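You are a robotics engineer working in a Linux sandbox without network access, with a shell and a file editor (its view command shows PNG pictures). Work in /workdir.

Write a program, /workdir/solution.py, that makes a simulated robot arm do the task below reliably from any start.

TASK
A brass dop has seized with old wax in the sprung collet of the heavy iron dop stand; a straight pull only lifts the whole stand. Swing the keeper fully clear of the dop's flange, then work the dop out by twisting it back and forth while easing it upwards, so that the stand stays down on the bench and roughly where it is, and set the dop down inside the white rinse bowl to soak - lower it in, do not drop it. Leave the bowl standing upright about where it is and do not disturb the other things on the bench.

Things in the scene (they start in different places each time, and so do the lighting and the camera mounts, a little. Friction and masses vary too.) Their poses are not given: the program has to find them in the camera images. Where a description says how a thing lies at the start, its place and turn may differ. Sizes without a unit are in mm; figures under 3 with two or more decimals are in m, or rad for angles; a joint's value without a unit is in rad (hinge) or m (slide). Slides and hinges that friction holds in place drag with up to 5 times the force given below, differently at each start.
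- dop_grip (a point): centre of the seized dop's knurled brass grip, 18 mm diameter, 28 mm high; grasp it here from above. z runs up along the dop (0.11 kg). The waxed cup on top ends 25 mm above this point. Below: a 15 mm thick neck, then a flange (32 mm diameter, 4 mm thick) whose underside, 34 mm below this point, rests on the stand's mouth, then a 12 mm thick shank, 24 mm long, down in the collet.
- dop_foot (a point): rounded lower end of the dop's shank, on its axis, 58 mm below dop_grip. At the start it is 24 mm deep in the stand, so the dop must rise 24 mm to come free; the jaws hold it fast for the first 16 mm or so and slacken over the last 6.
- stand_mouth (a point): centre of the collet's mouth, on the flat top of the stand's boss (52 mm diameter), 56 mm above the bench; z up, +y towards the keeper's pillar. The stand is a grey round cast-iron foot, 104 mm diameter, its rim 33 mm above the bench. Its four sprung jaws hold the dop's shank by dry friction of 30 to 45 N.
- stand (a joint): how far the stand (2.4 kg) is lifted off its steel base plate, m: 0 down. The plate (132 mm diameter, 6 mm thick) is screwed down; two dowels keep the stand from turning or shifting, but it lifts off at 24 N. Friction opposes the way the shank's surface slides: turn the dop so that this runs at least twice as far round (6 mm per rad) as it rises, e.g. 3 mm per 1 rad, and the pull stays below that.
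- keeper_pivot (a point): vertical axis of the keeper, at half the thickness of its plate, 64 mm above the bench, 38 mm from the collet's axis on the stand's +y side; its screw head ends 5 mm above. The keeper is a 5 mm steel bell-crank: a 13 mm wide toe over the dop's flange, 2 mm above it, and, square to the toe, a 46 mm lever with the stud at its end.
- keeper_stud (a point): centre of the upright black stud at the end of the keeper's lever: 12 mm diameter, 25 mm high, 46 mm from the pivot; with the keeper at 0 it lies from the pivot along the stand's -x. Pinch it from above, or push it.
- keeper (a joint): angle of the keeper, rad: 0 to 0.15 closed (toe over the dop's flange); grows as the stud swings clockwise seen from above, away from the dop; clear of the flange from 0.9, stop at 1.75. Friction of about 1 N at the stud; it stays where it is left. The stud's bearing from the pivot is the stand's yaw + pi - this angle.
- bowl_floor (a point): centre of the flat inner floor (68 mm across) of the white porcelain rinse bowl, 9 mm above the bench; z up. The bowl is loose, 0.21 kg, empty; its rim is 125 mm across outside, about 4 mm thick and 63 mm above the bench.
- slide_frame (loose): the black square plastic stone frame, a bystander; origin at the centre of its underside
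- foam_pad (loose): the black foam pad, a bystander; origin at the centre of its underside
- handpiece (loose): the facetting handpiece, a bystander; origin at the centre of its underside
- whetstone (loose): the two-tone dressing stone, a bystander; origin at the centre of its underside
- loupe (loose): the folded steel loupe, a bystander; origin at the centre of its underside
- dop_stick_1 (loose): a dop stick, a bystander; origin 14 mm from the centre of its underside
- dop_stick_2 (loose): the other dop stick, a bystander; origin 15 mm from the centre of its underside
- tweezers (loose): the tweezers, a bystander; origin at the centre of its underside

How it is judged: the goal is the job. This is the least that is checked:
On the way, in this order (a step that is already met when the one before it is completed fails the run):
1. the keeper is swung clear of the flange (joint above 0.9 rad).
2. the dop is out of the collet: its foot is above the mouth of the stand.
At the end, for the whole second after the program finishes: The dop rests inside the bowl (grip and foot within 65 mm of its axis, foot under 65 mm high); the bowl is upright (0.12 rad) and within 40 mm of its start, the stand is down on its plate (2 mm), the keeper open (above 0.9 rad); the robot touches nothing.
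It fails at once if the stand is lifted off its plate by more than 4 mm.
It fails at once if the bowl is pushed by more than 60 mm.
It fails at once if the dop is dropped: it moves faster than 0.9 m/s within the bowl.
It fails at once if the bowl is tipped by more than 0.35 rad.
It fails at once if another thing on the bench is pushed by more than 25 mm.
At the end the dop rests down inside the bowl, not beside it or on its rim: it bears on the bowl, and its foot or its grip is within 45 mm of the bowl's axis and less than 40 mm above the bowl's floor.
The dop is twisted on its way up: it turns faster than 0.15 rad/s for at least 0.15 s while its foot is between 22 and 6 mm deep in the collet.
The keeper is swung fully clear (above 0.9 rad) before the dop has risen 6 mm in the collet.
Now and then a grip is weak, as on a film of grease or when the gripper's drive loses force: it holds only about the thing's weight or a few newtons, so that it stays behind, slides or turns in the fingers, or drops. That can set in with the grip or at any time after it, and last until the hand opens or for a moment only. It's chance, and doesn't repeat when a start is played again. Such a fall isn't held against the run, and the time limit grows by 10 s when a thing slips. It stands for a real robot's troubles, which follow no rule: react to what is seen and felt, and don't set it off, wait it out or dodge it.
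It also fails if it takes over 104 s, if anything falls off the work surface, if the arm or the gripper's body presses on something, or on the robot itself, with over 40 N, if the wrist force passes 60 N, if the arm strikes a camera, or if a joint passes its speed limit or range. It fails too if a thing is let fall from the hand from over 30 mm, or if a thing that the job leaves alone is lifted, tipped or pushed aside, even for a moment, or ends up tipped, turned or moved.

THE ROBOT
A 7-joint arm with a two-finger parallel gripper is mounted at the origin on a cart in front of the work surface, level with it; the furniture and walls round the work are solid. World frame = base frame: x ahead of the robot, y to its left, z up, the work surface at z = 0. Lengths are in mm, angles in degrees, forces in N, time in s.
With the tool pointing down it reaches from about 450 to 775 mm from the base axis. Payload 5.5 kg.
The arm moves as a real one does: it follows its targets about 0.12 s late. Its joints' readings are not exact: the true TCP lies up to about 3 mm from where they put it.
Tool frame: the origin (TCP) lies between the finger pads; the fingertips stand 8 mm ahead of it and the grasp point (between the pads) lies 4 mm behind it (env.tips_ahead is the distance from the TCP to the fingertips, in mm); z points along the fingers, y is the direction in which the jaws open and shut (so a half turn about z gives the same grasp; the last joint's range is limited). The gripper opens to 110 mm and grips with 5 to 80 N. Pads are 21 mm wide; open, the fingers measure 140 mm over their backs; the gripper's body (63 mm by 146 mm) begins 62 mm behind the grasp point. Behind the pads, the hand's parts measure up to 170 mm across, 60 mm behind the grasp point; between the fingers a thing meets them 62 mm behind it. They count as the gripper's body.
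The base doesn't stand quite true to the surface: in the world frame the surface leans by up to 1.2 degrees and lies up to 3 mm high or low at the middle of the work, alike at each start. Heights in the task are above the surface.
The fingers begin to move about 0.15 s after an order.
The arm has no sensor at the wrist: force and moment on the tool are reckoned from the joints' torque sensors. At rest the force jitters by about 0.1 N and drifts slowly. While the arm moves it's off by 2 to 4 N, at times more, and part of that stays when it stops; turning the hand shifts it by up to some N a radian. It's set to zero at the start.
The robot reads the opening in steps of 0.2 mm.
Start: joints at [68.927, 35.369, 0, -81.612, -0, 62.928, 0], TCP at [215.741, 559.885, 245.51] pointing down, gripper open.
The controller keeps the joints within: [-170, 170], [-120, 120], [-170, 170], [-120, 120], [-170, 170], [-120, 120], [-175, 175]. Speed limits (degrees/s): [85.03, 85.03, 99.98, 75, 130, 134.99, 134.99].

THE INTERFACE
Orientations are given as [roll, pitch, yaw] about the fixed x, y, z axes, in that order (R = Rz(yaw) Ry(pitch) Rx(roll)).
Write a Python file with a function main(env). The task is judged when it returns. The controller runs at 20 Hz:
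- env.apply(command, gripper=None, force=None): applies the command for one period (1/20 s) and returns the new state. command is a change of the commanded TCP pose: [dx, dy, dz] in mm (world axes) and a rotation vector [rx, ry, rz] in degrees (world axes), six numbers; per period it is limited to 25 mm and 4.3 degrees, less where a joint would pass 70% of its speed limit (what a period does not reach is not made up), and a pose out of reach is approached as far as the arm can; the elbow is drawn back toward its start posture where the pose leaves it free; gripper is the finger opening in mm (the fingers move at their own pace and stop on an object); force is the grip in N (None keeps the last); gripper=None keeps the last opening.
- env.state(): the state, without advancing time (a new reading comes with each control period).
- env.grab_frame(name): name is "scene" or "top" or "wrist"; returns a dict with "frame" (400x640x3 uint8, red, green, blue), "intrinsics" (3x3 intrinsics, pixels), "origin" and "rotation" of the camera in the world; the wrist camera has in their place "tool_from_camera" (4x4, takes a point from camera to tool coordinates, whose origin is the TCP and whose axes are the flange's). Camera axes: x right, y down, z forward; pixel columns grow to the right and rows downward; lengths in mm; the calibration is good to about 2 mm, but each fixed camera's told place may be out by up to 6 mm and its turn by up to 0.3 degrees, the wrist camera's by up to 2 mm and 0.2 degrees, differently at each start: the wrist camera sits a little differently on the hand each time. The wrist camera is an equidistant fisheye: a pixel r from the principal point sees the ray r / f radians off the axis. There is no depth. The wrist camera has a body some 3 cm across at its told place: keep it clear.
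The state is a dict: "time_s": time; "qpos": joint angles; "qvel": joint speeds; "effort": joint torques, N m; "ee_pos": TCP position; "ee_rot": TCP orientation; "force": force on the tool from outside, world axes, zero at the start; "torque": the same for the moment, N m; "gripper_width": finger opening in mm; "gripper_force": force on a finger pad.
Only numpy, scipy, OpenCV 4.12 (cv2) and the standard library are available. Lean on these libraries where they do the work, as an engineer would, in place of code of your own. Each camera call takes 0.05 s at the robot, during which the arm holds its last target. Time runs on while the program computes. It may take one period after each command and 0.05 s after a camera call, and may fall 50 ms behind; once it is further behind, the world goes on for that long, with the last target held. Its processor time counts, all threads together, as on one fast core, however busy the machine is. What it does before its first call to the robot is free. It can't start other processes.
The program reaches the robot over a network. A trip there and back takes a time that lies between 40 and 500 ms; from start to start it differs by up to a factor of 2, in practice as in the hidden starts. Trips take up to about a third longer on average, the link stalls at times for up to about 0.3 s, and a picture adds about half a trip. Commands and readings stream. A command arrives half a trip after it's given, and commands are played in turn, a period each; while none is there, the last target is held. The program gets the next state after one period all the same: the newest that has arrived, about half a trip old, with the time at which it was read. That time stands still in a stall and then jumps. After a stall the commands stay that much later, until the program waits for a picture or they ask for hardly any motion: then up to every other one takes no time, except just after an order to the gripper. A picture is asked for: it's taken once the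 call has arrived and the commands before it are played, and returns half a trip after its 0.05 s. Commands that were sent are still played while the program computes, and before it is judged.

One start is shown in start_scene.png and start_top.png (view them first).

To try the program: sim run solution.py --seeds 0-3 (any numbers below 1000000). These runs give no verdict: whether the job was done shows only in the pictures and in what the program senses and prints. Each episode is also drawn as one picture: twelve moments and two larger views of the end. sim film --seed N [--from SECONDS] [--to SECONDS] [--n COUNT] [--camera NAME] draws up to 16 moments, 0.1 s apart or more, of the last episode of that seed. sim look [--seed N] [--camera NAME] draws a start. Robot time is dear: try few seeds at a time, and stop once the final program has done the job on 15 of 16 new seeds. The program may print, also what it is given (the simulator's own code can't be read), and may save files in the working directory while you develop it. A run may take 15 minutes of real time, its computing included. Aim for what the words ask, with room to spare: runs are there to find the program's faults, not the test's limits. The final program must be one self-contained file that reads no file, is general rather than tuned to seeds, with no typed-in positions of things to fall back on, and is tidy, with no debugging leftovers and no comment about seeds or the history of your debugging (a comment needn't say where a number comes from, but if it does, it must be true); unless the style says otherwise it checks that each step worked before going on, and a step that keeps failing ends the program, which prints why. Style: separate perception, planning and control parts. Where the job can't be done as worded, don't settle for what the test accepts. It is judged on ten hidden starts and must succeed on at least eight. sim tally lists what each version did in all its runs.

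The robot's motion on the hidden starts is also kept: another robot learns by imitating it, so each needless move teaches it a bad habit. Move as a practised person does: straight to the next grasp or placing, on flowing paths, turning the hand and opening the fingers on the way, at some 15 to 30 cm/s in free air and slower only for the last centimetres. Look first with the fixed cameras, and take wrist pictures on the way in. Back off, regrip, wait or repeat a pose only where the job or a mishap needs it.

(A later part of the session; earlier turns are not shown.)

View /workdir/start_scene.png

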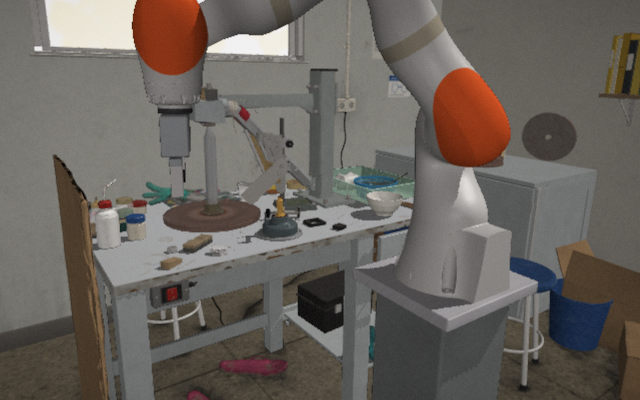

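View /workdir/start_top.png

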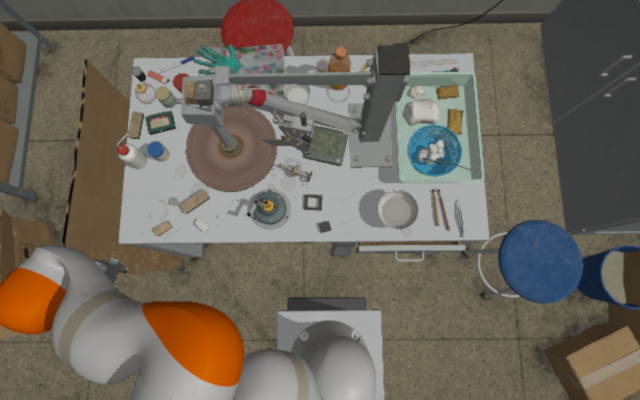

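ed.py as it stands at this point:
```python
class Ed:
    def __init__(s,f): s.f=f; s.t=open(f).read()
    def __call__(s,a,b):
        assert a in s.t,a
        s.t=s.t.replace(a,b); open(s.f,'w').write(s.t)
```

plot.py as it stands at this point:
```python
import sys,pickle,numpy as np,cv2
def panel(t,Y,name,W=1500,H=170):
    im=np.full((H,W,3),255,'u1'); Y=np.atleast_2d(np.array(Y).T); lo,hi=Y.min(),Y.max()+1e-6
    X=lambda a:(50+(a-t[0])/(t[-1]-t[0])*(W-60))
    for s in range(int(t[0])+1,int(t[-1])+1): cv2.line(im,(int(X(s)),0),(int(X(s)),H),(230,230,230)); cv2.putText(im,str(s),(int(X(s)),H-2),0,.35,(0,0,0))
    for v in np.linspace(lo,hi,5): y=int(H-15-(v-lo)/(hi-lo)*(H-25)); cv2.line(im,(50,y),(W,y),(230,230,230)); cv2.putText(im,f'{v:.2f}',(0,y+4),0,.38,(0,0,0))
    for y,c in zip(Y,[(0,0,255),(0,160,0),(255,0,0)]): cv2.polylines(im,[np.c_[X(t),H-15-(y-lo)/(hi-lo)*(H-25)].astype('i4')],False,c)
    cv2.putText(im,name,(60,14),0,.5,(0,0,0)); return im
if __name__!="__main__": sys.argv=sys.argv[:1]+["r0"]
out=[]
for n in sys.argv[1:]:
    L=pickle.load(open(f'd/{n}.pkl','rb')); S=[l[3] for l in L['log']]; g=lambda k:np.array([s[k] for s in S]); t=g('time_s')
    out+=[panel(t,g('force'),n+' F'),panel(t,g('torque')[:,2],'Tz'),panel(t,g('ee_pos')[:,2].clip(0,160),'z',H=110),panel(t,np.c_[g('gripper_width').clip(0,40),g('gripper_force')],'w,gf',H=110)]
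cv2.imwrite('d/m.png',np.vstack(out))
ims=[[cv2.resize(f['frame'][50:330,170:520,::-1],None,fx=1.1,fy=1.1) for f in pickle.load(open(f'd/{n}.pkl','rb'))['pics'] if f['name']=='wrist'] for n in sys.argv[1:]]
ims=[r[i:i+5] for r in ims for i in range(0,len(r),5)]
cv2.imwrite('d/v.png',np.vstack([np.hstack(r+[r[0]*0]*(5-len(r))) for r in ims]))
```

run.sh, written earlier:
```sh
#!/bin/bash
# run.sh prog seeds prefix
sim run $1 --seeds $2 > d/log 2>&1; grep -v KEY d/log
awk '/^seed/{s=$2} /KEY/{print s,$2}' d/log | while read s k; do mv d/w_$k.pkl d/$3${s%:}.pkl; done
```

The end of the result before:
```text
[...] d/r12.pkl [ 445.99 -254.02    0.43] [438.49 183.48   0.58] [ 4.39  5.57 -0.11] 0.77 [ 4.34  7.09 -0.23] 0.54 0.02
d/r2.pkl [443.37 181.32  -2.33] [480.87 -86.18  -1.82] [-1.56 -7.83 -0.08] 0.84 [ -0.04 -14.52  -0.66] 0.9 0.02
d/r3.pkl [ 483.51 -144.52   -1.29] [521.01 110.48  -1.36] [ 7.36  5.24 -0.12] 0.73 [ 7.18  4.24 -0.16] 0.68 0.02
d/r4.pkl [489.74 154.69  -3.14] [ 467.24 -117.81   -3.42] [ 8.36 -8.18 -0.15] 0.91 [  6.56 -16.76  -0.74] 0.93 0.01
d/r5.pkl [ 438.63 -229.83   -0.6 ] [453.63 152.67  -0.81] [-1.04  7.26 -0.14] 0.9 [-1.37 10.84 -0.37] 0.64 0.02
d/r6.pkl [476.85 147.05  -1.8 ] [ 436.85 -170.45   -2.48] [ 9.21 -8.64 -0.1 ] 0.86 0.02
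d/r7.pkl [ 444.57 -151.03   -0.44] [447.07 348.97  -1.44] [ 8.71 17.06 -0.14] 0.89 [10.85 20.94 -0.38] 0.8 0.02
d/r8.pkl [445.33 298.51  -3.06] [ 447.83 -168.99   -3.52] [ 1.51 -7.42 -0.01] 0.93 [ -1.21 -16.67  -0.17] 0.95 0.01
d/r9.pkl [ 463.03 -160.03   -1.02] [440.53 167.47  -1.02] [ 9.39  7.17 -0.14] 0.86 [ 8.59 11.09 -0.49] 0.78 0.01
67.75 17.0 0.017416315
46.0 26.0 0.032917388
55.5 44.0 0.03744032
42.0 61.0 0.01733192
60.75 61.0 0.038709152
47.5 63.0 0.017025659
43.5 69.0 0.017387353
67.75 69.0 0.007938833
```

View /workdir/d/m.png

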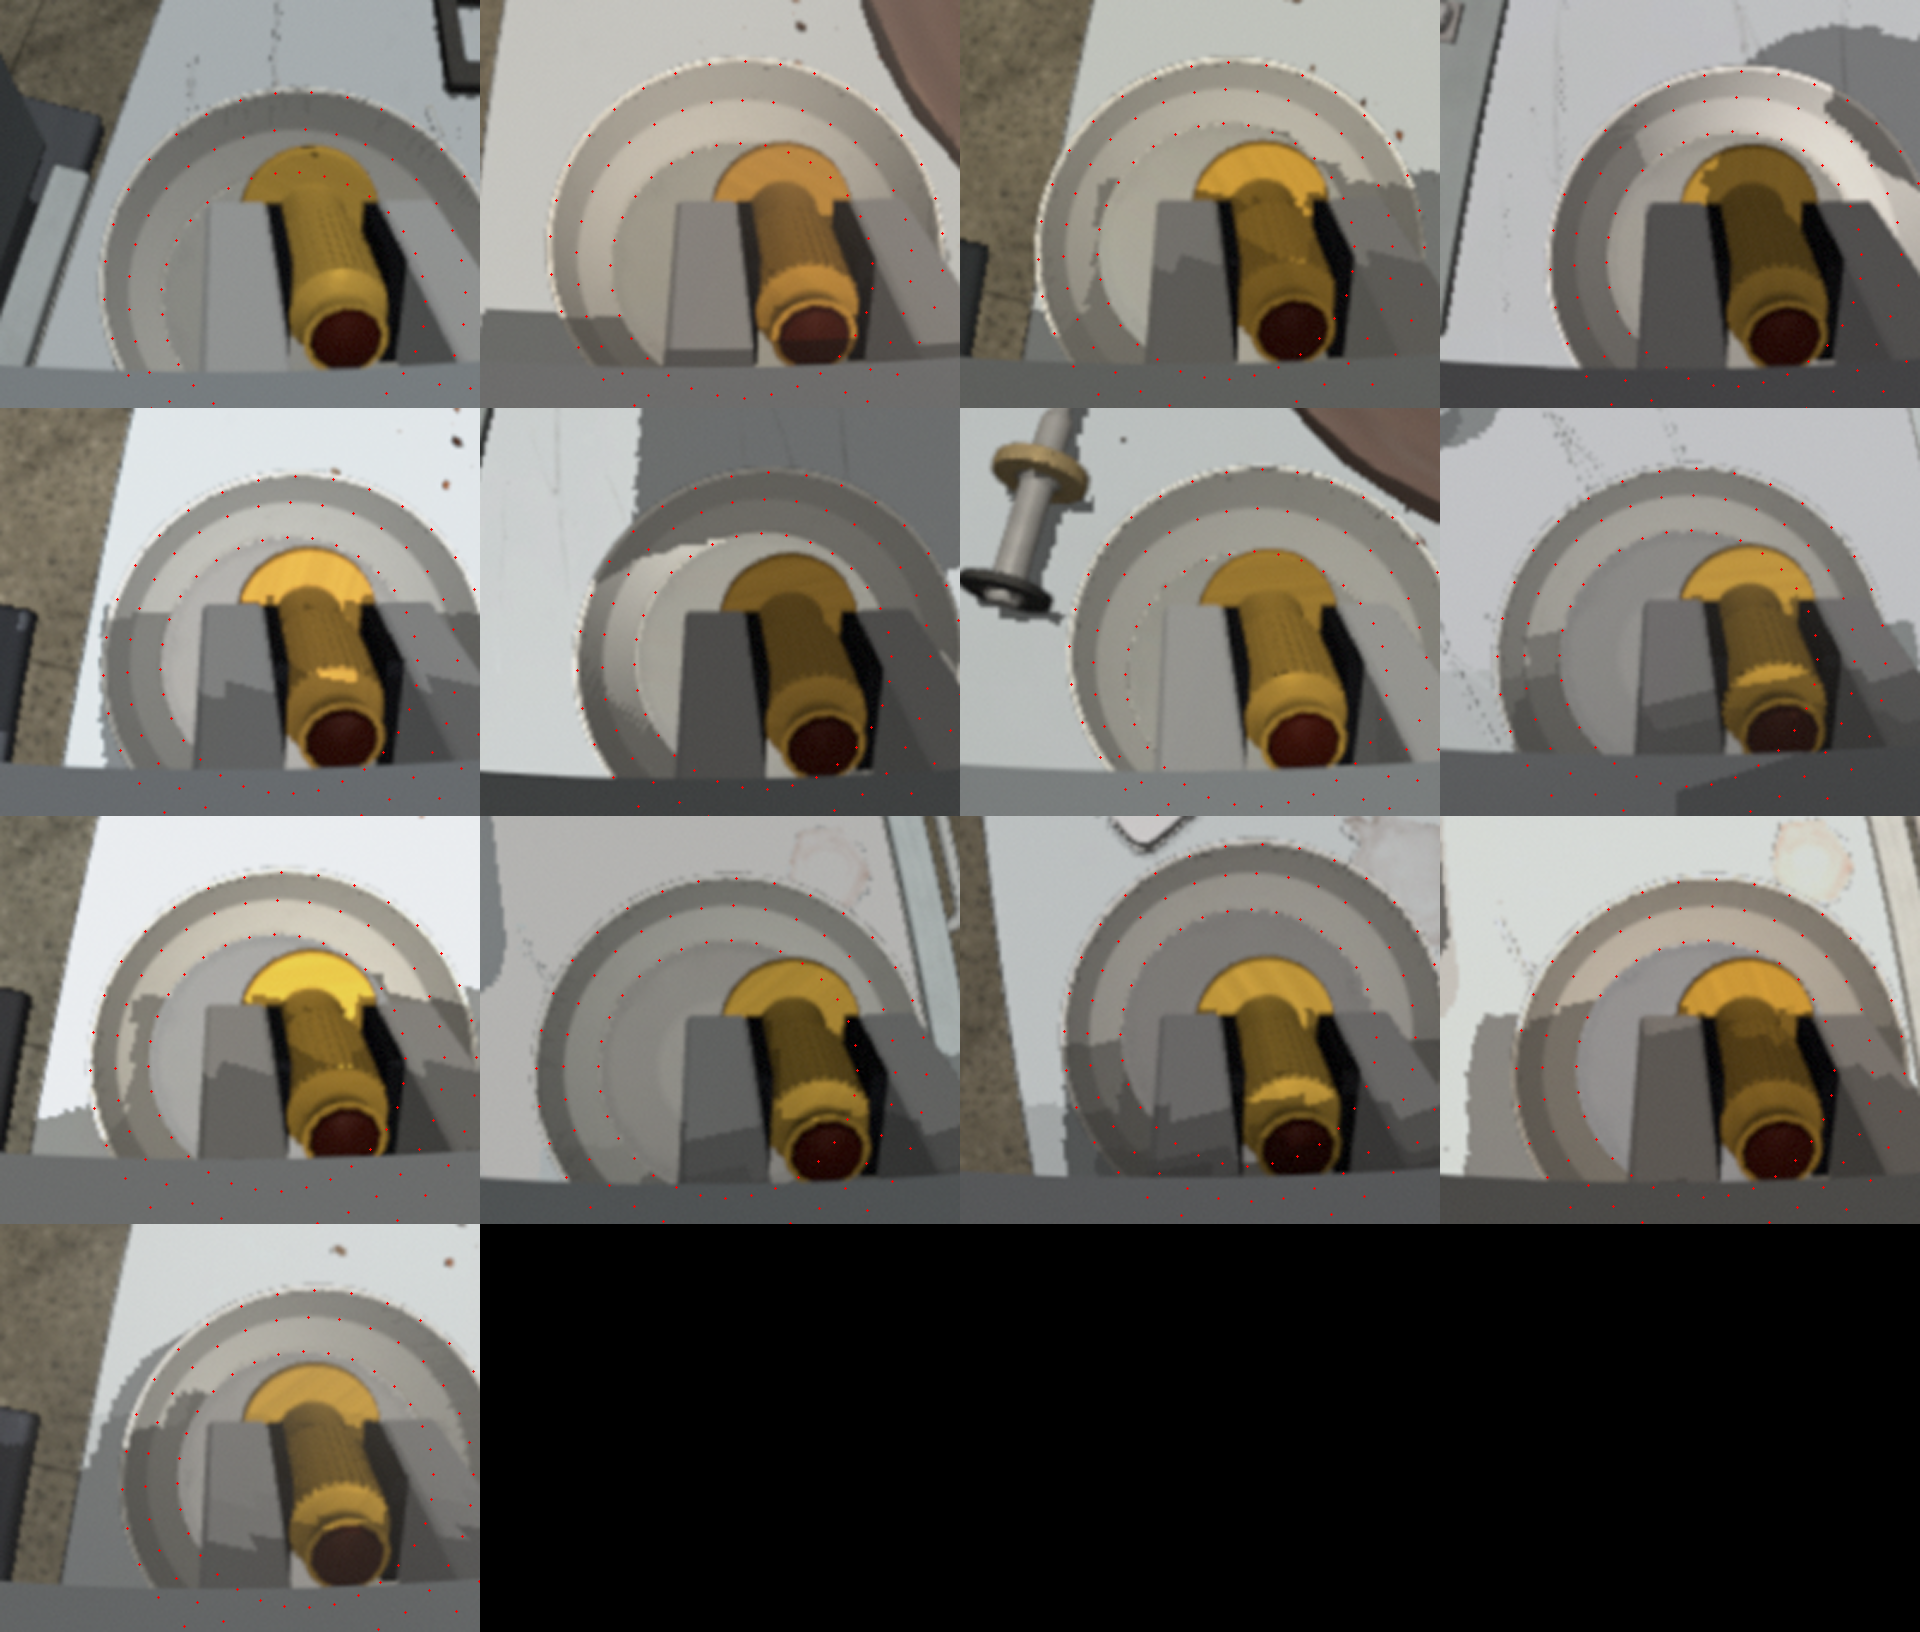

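```bash
cd /workdir; python3 - <<'E'
from ed import Ed
r=Ed('p1.py')
r("[(47.0, 24.0), (56.5, 42.0), (61.5, 62.0)]","[(46.3, 25.0), (55.8, 43.0), (61.0, 62.0)]")
r("PlanGrid.around(guess, 92, 1.25)","PlanGrid.around(guess, 104, 1.25)"); r("grid.distance(guess) < 28","grid.distance(guess) < 40")
r=Ed('p2.py')
r("FOOT_OFFSET = 29.0","FOOT_OFFSET = 22.0")
r('''        view = arm.look()
        if arm.is_empty():
            return None
        self.bowl = fit_bowl(view, self.bowl)
''','''        view = self.measure_bowl()
        if arm.is_empty():
            return None
''')
r('''    def put_in_bowl''','''    def measure_bowl(self):
        """Measure the bowl from above it, backing away for a fuller view if need be. Returns the picture."""
        for _ in range(3):
            view = self.arm.look()
            place, match = fit_bowl(view, self.bowl)
            if match > BOWL_MATCH:
                self.bowl = place
                return view
            self.arm.move([Waypoint(backed_off(self.arm.target, 35), NEAR_SPEED)])
        raise StepFailed("the bowl cannot be made out under the hand")

    def put_in_bowl''')
r("KEEPER_MATCH = 0.4      # least share of the keeper's outline that must be found in a picture","KEEPER_MATCH, BOWL_MATCH = 0.4, 0.45    # least share of the outline that must be found in a picture")
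E
cat > inj.py <<'E'
_S = dict(t0=None, on=False, done=False, t1=None)
def INJECT(L, c, g, f):
    n = len(L['log']); st = L['log'][-1][3] if n else None
    if g == 0 and _S['t0'] is None: _S['t0'] = n
    if _S['t0'] is None or _S['done']: return g, f
    k = (n - _S['t0']) * .05
    if MODE[0] == 'weak':
        if g is not None and g > 15: _S['done'] = True; return g, 70.
        if k >= MODE[1] + MODE[2]: _S['done'] = True; return g, 70.
        if k >= MODE[1]: return g, 5.
    if MODE[0] == 'drop':
        if _S['t1'] is None and st['ee_pos'][2] > 135 and abs(st['ee_pos'][1] - L['log'][_S['t0']][3]['ee_pos'][1]) > MODE[1]: _S['t1'] = n; print('drop at', st['time_s'], st['ee_pos']); return 22., f
        if _S['t1'] is not None and n - _S['t1'] >= 5: _S['done'] = True; return 0., f
    return g, f
E
cat > inj.sh <<'E'
#!/bin/bash
(cat p1.py p2.py rec.py inj.py; echo "MODE=$1") > devi.py; echo "== $1"; ./run.sh devi.py $2 $3 | grep -v drawn
E
chmod +x inj.sh; ./inj.sh "('weak',0,99)" 6 a; ./inj.sh "('weak',3,1.5)" 10 a; ./inj.sh "('drop',100)" 0,9 a; python3 plot.py a6 a10 a0 a9
```

View /workdir/d/v.png

View /workdir/d/m.png

```text
== ('weak',0,99)
seed 6: ran (21.95 s, 0.37 s of it while the program computed)
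  peaks (forces smoothed over 0.04 s; joint_speed as a share of its limit): {'wrist_N': 9.38, 'joint_speed': 0.49}
  printed:
    2.5 measure_stand [476.76 146.8   -1.95   0.19   0.02 -10.77] 0.16 0.81
    6.3 measure_keeper [476.82 147.05  -1.82   0.11  -0.06 -10.49] 0.15 1.39 0.75
    14.7 twist_out True
    17.3 fit_bowl [ 446.18 -179.67   -2.37] 0.9
    17.3 find_dop_in_hand P[ 0.1 -0.3 -4.8] z[-0.02 -0.   -1.  ] 0.84
    20.5 find_dop_in_stand P[476.7 146.8 130.2] z[-0. -0.  1.] 0.0
    20.5 find_loose_dop P[ 449.9 -160.3   10.2] z[ 0.16  0.99 -0.04]
    The dop lies in the rinse bowl.
1 run
== ('weak',3,1.5)
seed 10: ran (26.07 s, 0.33 s of it while the program computed)
  peaks (forces smoothed over 0.04 s; joint_speed as a share of its limit): {'wrist_N': 16.02, 'joint_speed': 0.49}
  printed:
    4.2 measure_stand [ 445.19 -208.39   -0.92    0.02    0.1    26.27] 0.08 0.78
    8.0 measure_keeper [ 445.31 -208.09   -1.27    0.08    0.07   26.84] 0.08 1.38 0.66
    12.7 twist_out False
    13.1 find_dop_in_stand P[ 445.4 -208.3   97. ] z[ 0.01 -0.01  1.  ] 0.83
    The dop slipped in the fingers; gripping it again.
    18.6 twist_out True
    21.3 fit_bowl [434.23 249.4   -0.86] 0.92
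    21.3 find_dop_in_hand P[ 0.1 -0.2 -3.8] z[-0.01 -0.   -1.  ] 0.83
    24.6 find_dop_in_stand P[ 445.5 -208.3  130.7] z[ 0. -0.  1.] 0.0
    24.6 find_loose_dop P[437.5 228.5  14.2] z[ 0.18 -0.94  0.27]
    The dop lies in the rinse bowl.
1 run
== ('drop',100)
seed 0: stopped at 23.10 s: the force at the wrist passed 60 N (23.1 s, 0.34 s of it while the program computed)
  peaks (forces smoothed over 0.04 s; joint_speed as a share of its limit): {'wrist_N': 65.47, 'joint_speed': 0.56}
  printed:
    2.3 measure_stand [440.32 254.04  -2.72   0.3   -0.08 -15.54] 0.07 0.74
    6.2 measure_keeper [440.34 254.27  -2.27   0.28  -0.09 -15.09] 0.07 1.38 0.64
    14.4 twist_out True
    drop at 15.4917 [472.70692833 150.99079337 151.0118183 ]
    18.7 find_dop_in_stand P[440.2 253.8  89.1] z[-0.   -0.01  1.  ] 0.14
    18.7 find_loose_dop P[426.9  31.1  12.2] z[-0.97 -0.17  0.16]
    The dop is not in the bowl; going for it again.
    18.7 plan_pick_up P[429.9  31.7  11.5] z[ 0.26  0.05 -0.96]
    21.0 find_loose_dop P[427.3  29.3  13.9] z[-0.94 -0.12  0.3 ]
    21.0 plan_pick_up P[432.1  30.3  12.3] z[ 0.27  0.04 -0.96]
seed 9: ran (29.7 s, 0.45 s of it while the program computed)
  peaks (forces smoothed over 0.04 s; joint_speed as a share of its limit): {'wrist_N': 16.63, 'joint_speed': 0.58}
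  printed:
    4.0 measure_stand [ 463.03 -160.21   -0.4    -0.03   -0.02   22.14] 0.12 0.68
    8.0 measure_keeper [ 463.06 -160.06   -1.05   -0.02   -0.03   22.69] 0.13 1.39 0.63
    16.5 twist_out True
    drop at 17.6917 [480.65384027 -53.41846567 153.41591252]
    21.2 find_dop_in_stand P[ 463.  -160.    90.7] z[-0.  0.  1.] 0.16
    21.2 find_loose_dop None
    23.6 find_dop_in_stand P[ 463.  -160.    89.2] z[-0.  0.  1.] 0.24
    23.6 find_loose_dop P[ 323.8 -513.5   12.6] z[-0.23  0.96  0.16]
    The dop is not in the bowl; going for it again.
    23.6 plan_pick_up P[ 324.4 -516.1   13.1] z[ 0.08 -0.33 -0.94]
    25.9 find_loose_dop None
    28.3 find_dop_in_stand P[ 462.9 -160.    90.1] z[ 0. -0.  1.] 0.13
    28.3 find_loose_dop P[ 323.  -702.9   11.1] z[-0.3   0.95 -0.1 ]
    The dop is not in the bowl; going for it again.
    Stopped: the dop has fallen where the hand cannot get at it
2 run
```

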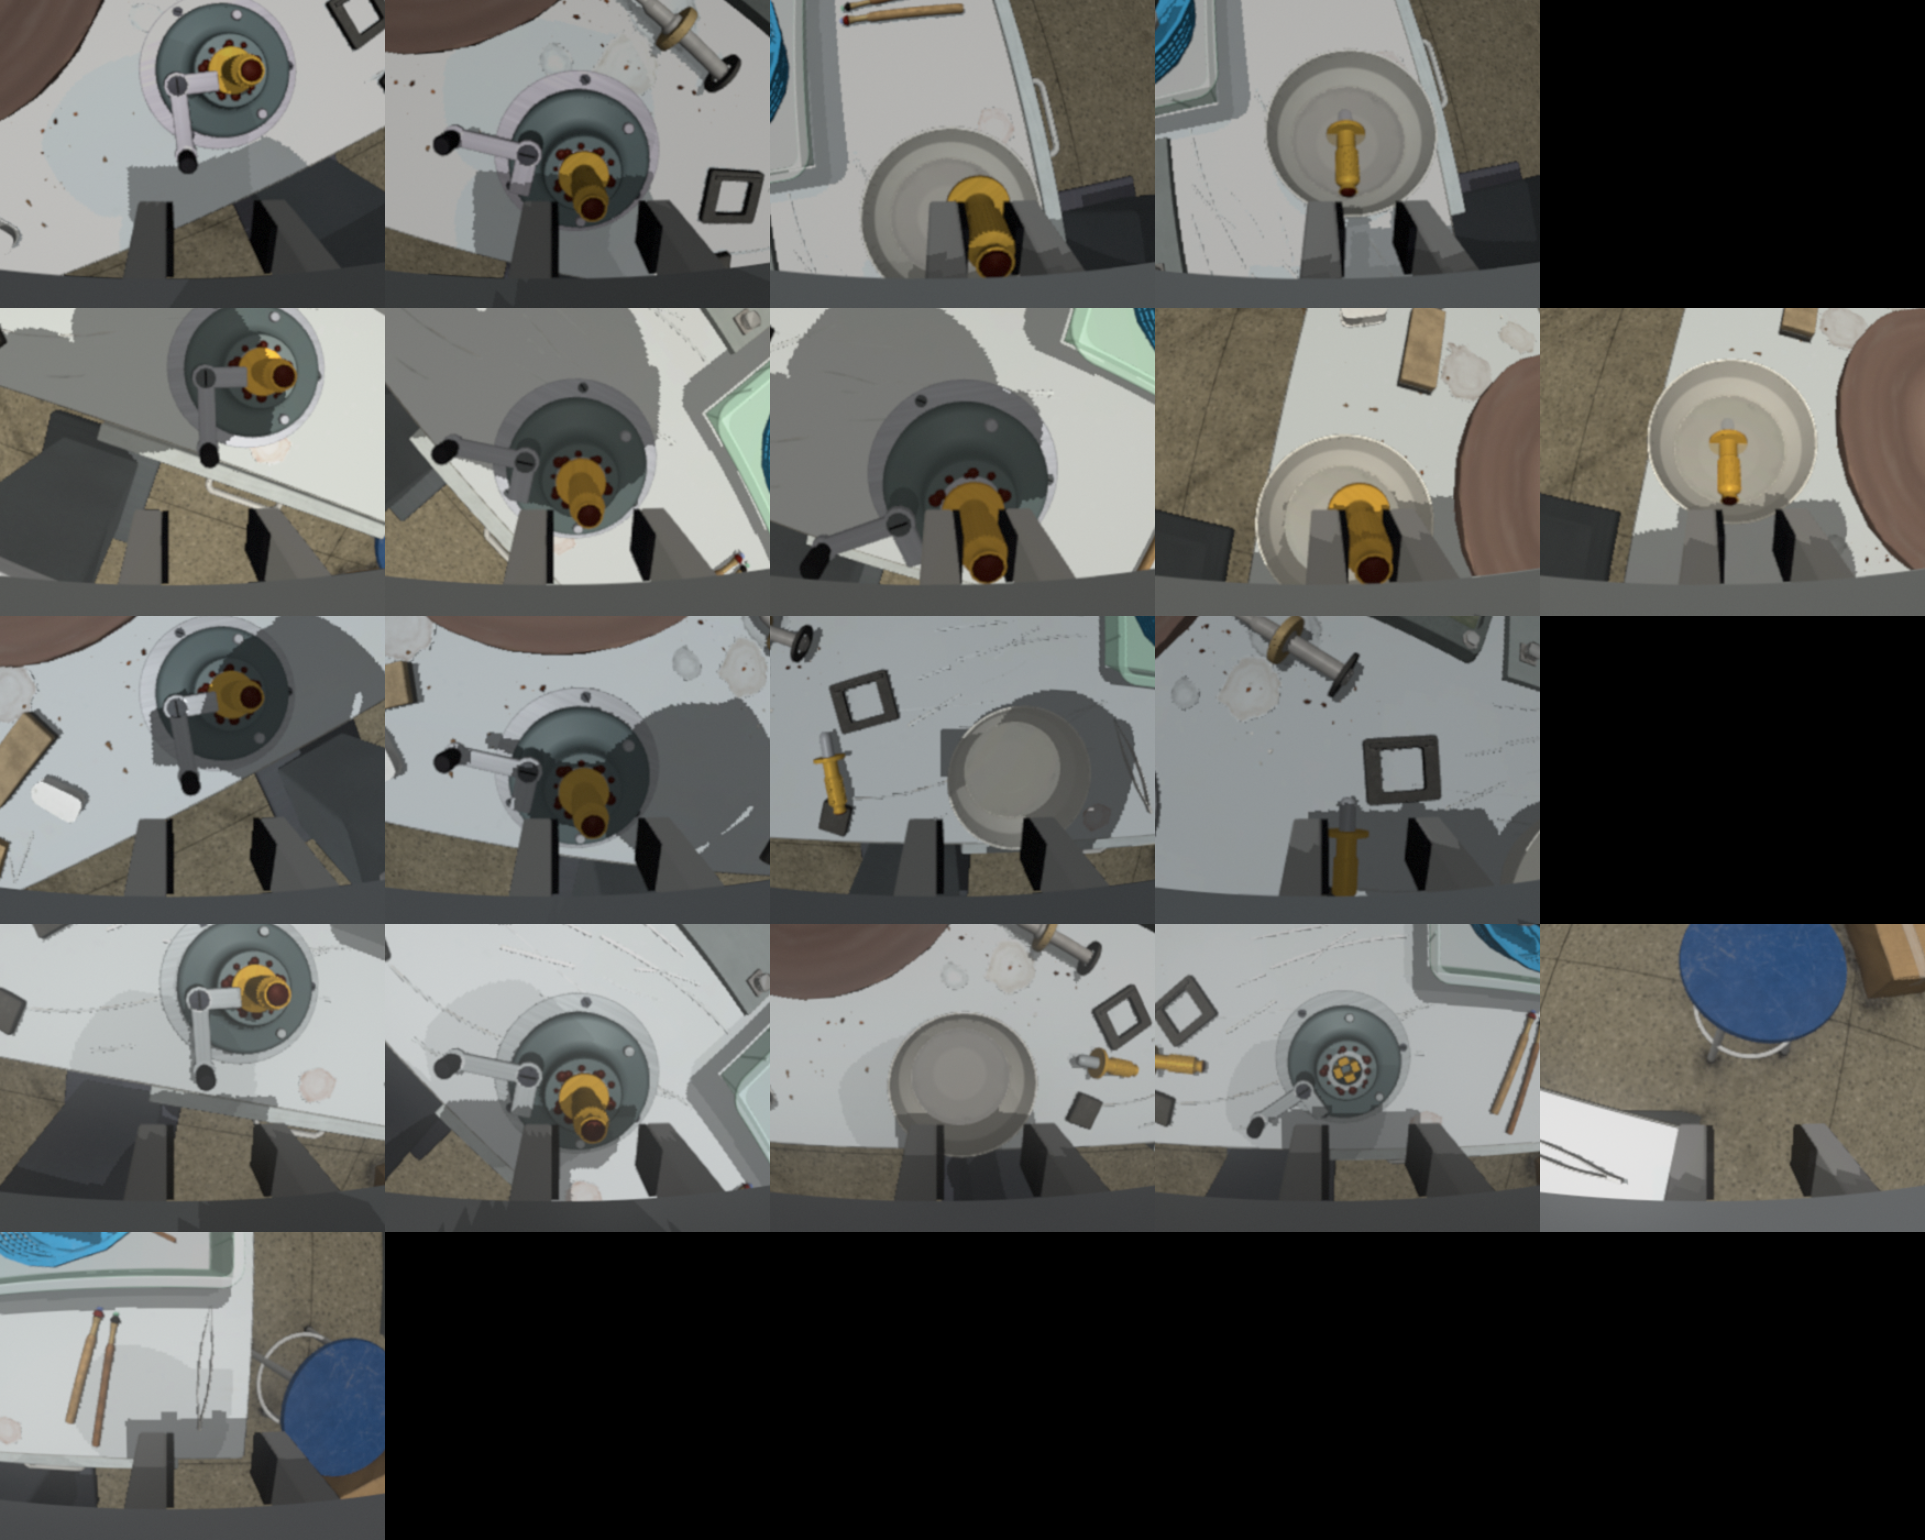

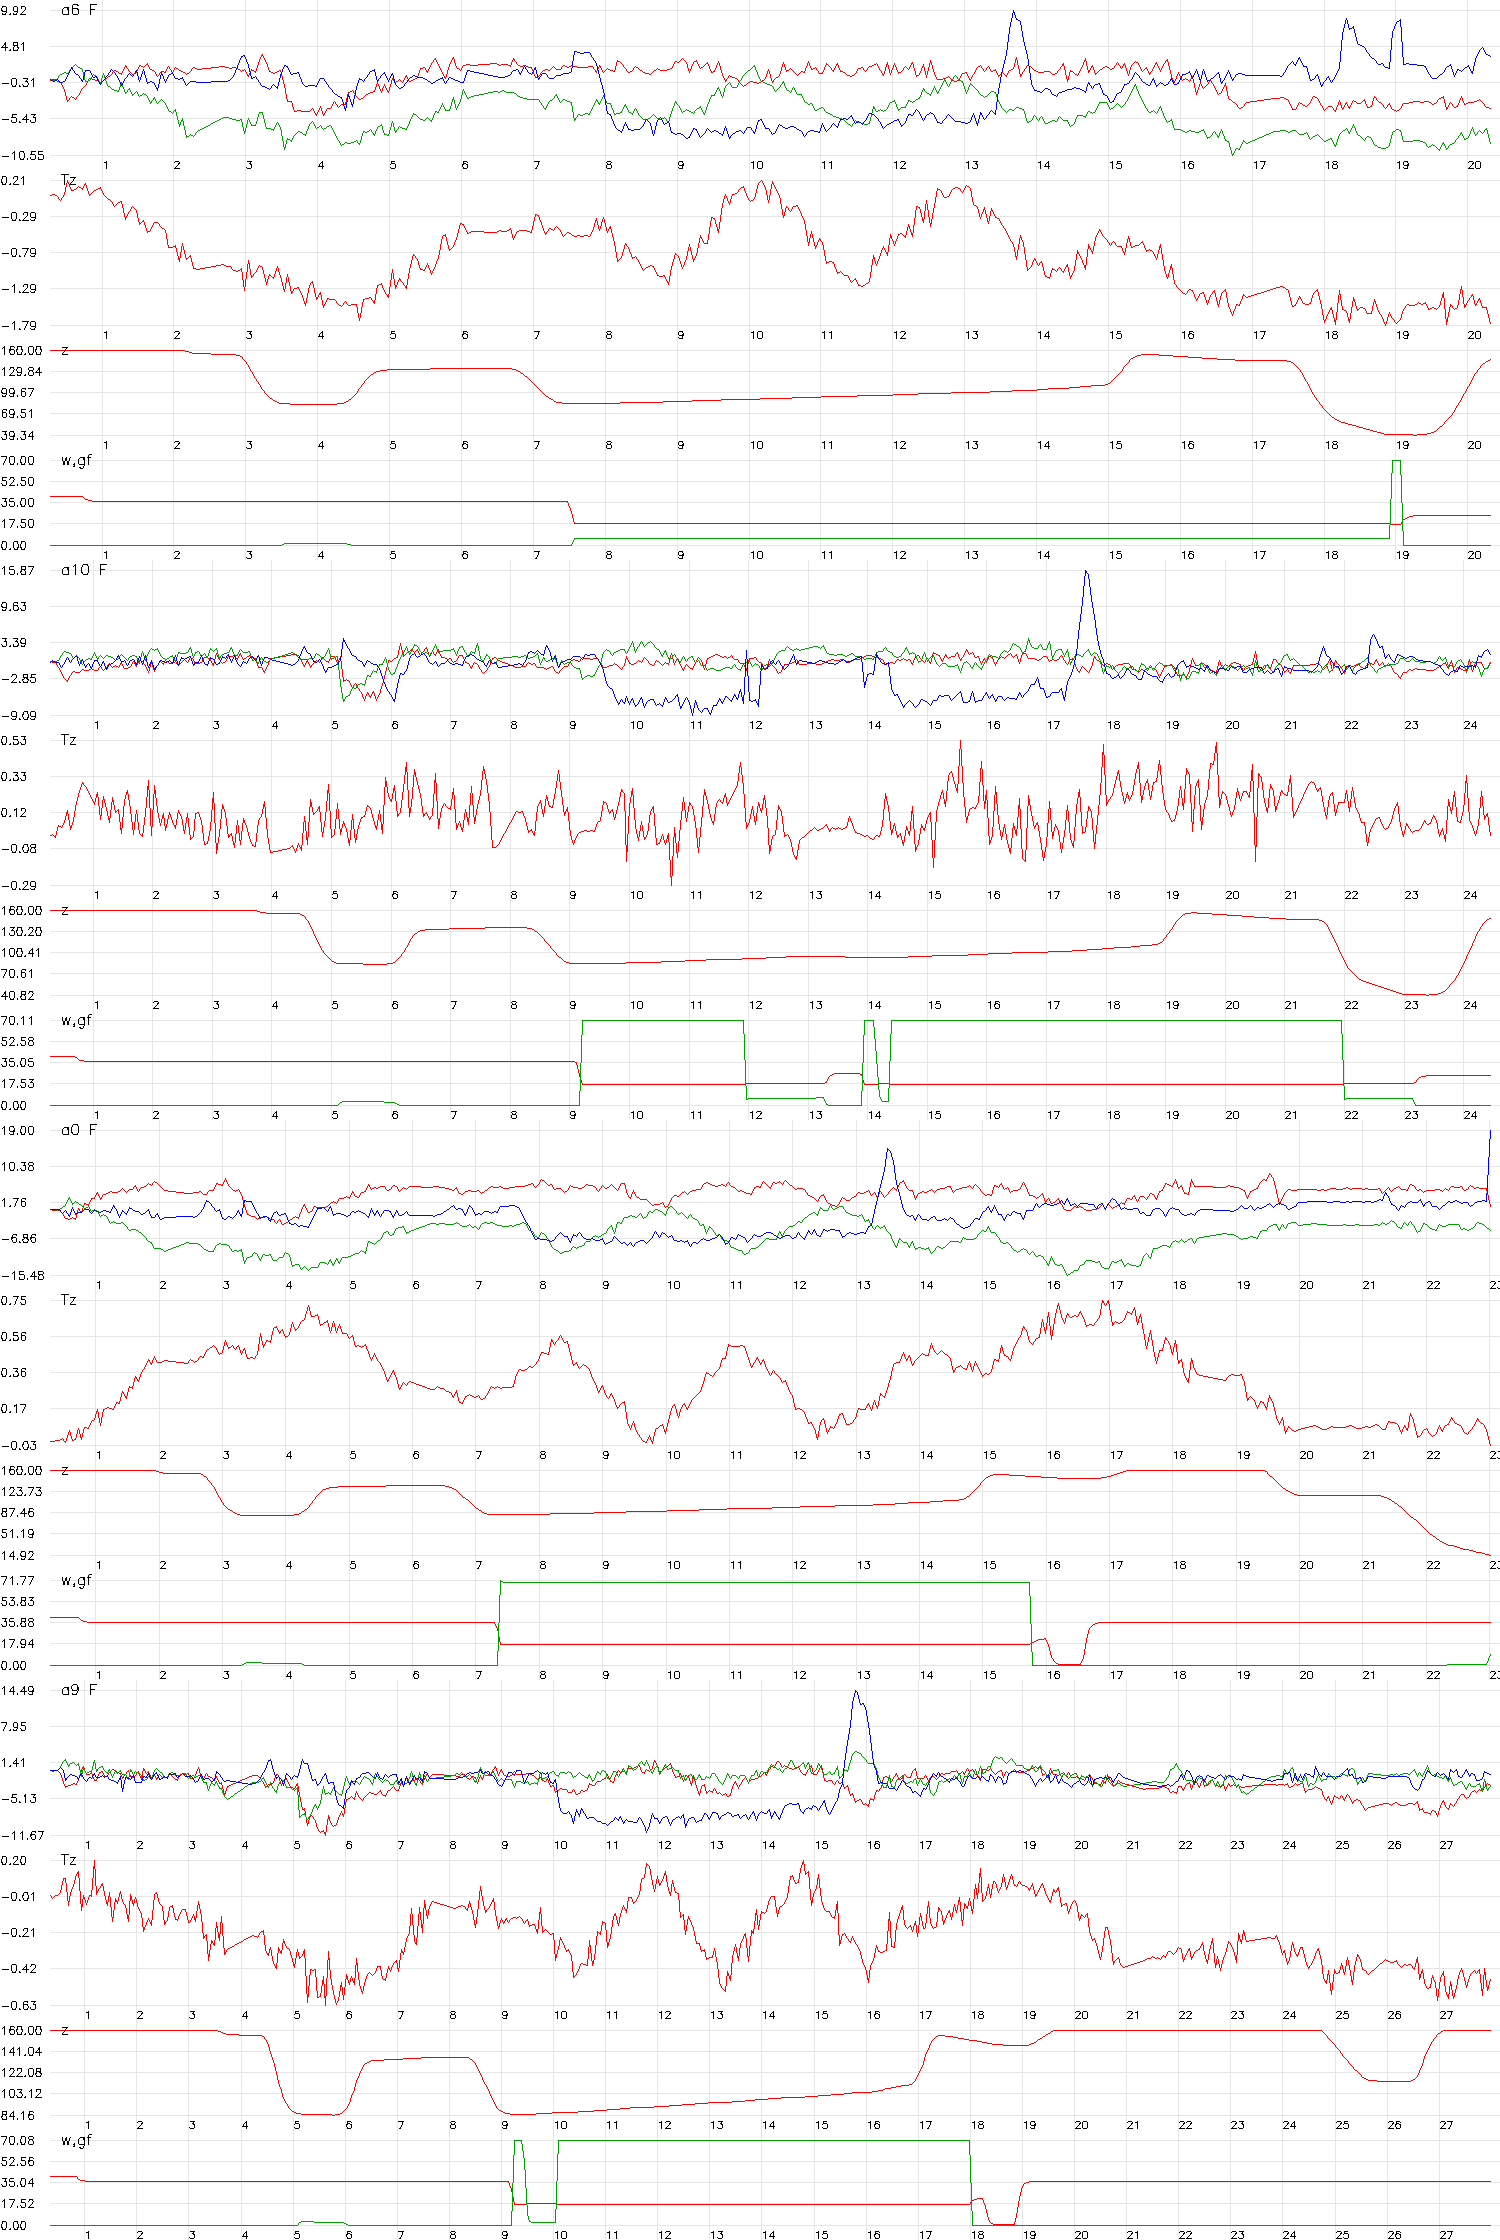

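```bash
cd /workdir; cat > t8.py <<'E'
exec(open('p1.py').read())
import pickle,glob,time
np.set_printoptions(precision=2,suppress=True,linewidth=200)
def mk(f,e=(0,0,0)):
    st=f.get('st2',f['st']); return View(f,Pose(st['ee_pos'],from_rpy(st['ee_rot'])),st['gripper_width'],e)
_f=fit_dop; F=[]
def fit_dop(*a,**k):
    r=_f(*a,**k); F.append(r); return r
ims=[]
for n,i in [('a0',3),('a0',4),('a9',3),('a9',4),('a9',6),('a6',4),('r9',4),('r7',4),('r11',4)]:
    P=pickle.load(open(f'd/{n}.pkl','rb'))['pics']; e=measure_mount_error(mk(P[1])); v=mk(P[i],e); F.clear(); t=time.time()
    d=find_loose_dop(v,-2,lambda p:False); print(n,i,d and d.p,round(time.time()-t,2),[(a.p,a.R[:,2],round(b,2)) for a,b in F])
    im=P[i]['frame'][...,::-1].copy(); im[v.brass>.5]=(255,0,255)
    for a,b in F: cv2.drawContours(im,cv2.findContours(v.paint(v.blank(),a,BRASS_SHAPE),0,1)[0],-1,(0,255,0))
    ims.append(im)
cv2.imwrite('d/m.png',np.vstack([np.hstack(ims[i:i+3]) for i in (0,3,6)]))
E
python3 t8.py
```

View /workdir/d/m.png

```text
a0 3 [427.05  31.05  12.46] 0.13 [(array([699.27, 305.82,  15.17]), array([0.82, 0.06, 0.57]), np.float64(0.19)), (array([ 472.09, -394.65,   10.09]), array([-0.99, -0.08, -0.13]), np.float64(0.25)), (array([ 487.04, -365.4 ,   53.5 ]), array([ 0.83,  0.19, -0.53]), np.float64(0.19)), (array([427.05,  31.05,  12.46]), array([-0.97, -0.17,  0.15]), np.float64(0.88)), (array([416.48, 302.18,  10.29]), array([-0.96, -0.27, -0.12]), np.float64(0.24)), (array([376.98, 395.61,  56.37]), array([ 0.01, -1.  , -0.04]), np.float64(0.79))]
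a0 4 [427.34  29.39  14.14] 0.07 [(array([656.57, 346.37,  14.55]), array([0.04, 0.8 , 0.59]), np.float64(0.18)), (array([420.68, 291.85,   9.25]), array([-0.94, -0.32, -0.15]), np.float64(0.31)), (array([427.34,  29.39,  14.14]), array([-0.94, -0.12,  0.31]), np.float64(0.9))]
a9 3 None 0.06 [(array([649.39, 330.73,  15.39]), array([0.16, 0.85, 0.51]), np.float64(0.26)), (array([462.43,  12.56,  16.59]), array([0.05, 0.75, 0.66]), np.float64(0.53)), (array([ 338.84, -279.14,   32.83]), array([ 0.14, -0.98, -0.11]), np.float64(0.4))]
a9 4 [ 336.44 -487.68   33.58] 0.09 [(array([460.98,   1.88,  10.3 ]), array([-0.17, -0.97, -0.17]), np.float64(0.68)), (array([ 454.86, -166.1 ,   18.38]), array([ 0.16, -0.43,  0.89]), np.float64(0.29)), (array([353.42, 422.23,  18.99]), array([ 0.22, -0.55,  0.81]), np.float64(0.67)), (array([ 336.44, -487.68,   33.58]), array([-0.17,  0.97,  0.19]), np.float64(0.71))]
a9 6 [ 322.2  -703.72   10.23] 0.04 [(array([462.82,   6.8 ,  11.63]), array([-0.08, -0.99,  0.09]), np.float64(0.64)), (array([ 322.2 , -703.72,   10.23]), array([-0.29,  0.95, -0.11]), np.float64(0.75))]
a6 4 [ 449.76 -160.28    9.96] 0.13 [(array([ 434.33, -394.34,   19.12]), array([-0.58,  0.06,  0.82]), np.float64(0.22)), (array([ 296.67, -388.68,   11.44]), array([-0.97, -0.11, -0.2 ]), np.float64(0.67)), (array([ 440.69, -369.68,   10.13]), array([-0.99,  0.08, -0.13]), np.float64(0.26)), (array([ 792.87, -430.92,   10.66]), array([ 0.32,  0.94, -0.13]), np.float64(0.45)), (array([ 878.52, -422.64,   11.08]), array([ 0.59,  0.79, -0.17]), np.float64(0.63)), (array([ 449.76, -160.28,    9.96]), array([ 0.15,  0.99, -0.03]), np.float64(0.89))]
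r9 4 [454.03 162.71   5.74] 0.04 [(array([643.15, 273.32,  52.92]), array([ 0.47, -0.69, -0.55]), np.float64(0.06)), (array([454.03, 162.71,   5.74]), array([ 0.21, -0.82, -0.53]), np.float64(0.88))]
r7 4 [454.63 350.98  13.15] 0.06 [(array([416.55, 517.7 ,  16.21]), array([ 0.44, -0.77,  0.47]), np.float64(0.67)), (array([454.63, 350.98,  13.15]), array([-0.13, -0.97,  0.22]), np.float64(0.89)), (array([675.49, 306.18,  19.23]), array([ 0.05, -0.55,  0.83]), np.float64(0.12))]
r11 4 [ 494.1  -113.81   13.14] 0.08 [(array([ 489.9 , -308.46,   53.15]), array([ 0.81,  0.29, -0.51]), np.float64(0.23)), (array([ 469.03, -338.02,   11.03]), array([-0.97, -0.21, -0.15]), np.float64(0.28)), (array([ 923.1 , -129.06,   11.5 ]), array([-0.96,  0.25,  0.15]), np.float64(0.44)), (array([ 494.1 , -113.81,   13.14]), array([-0.18,  0.95,  0.24]), np.float64(0.9))]
```

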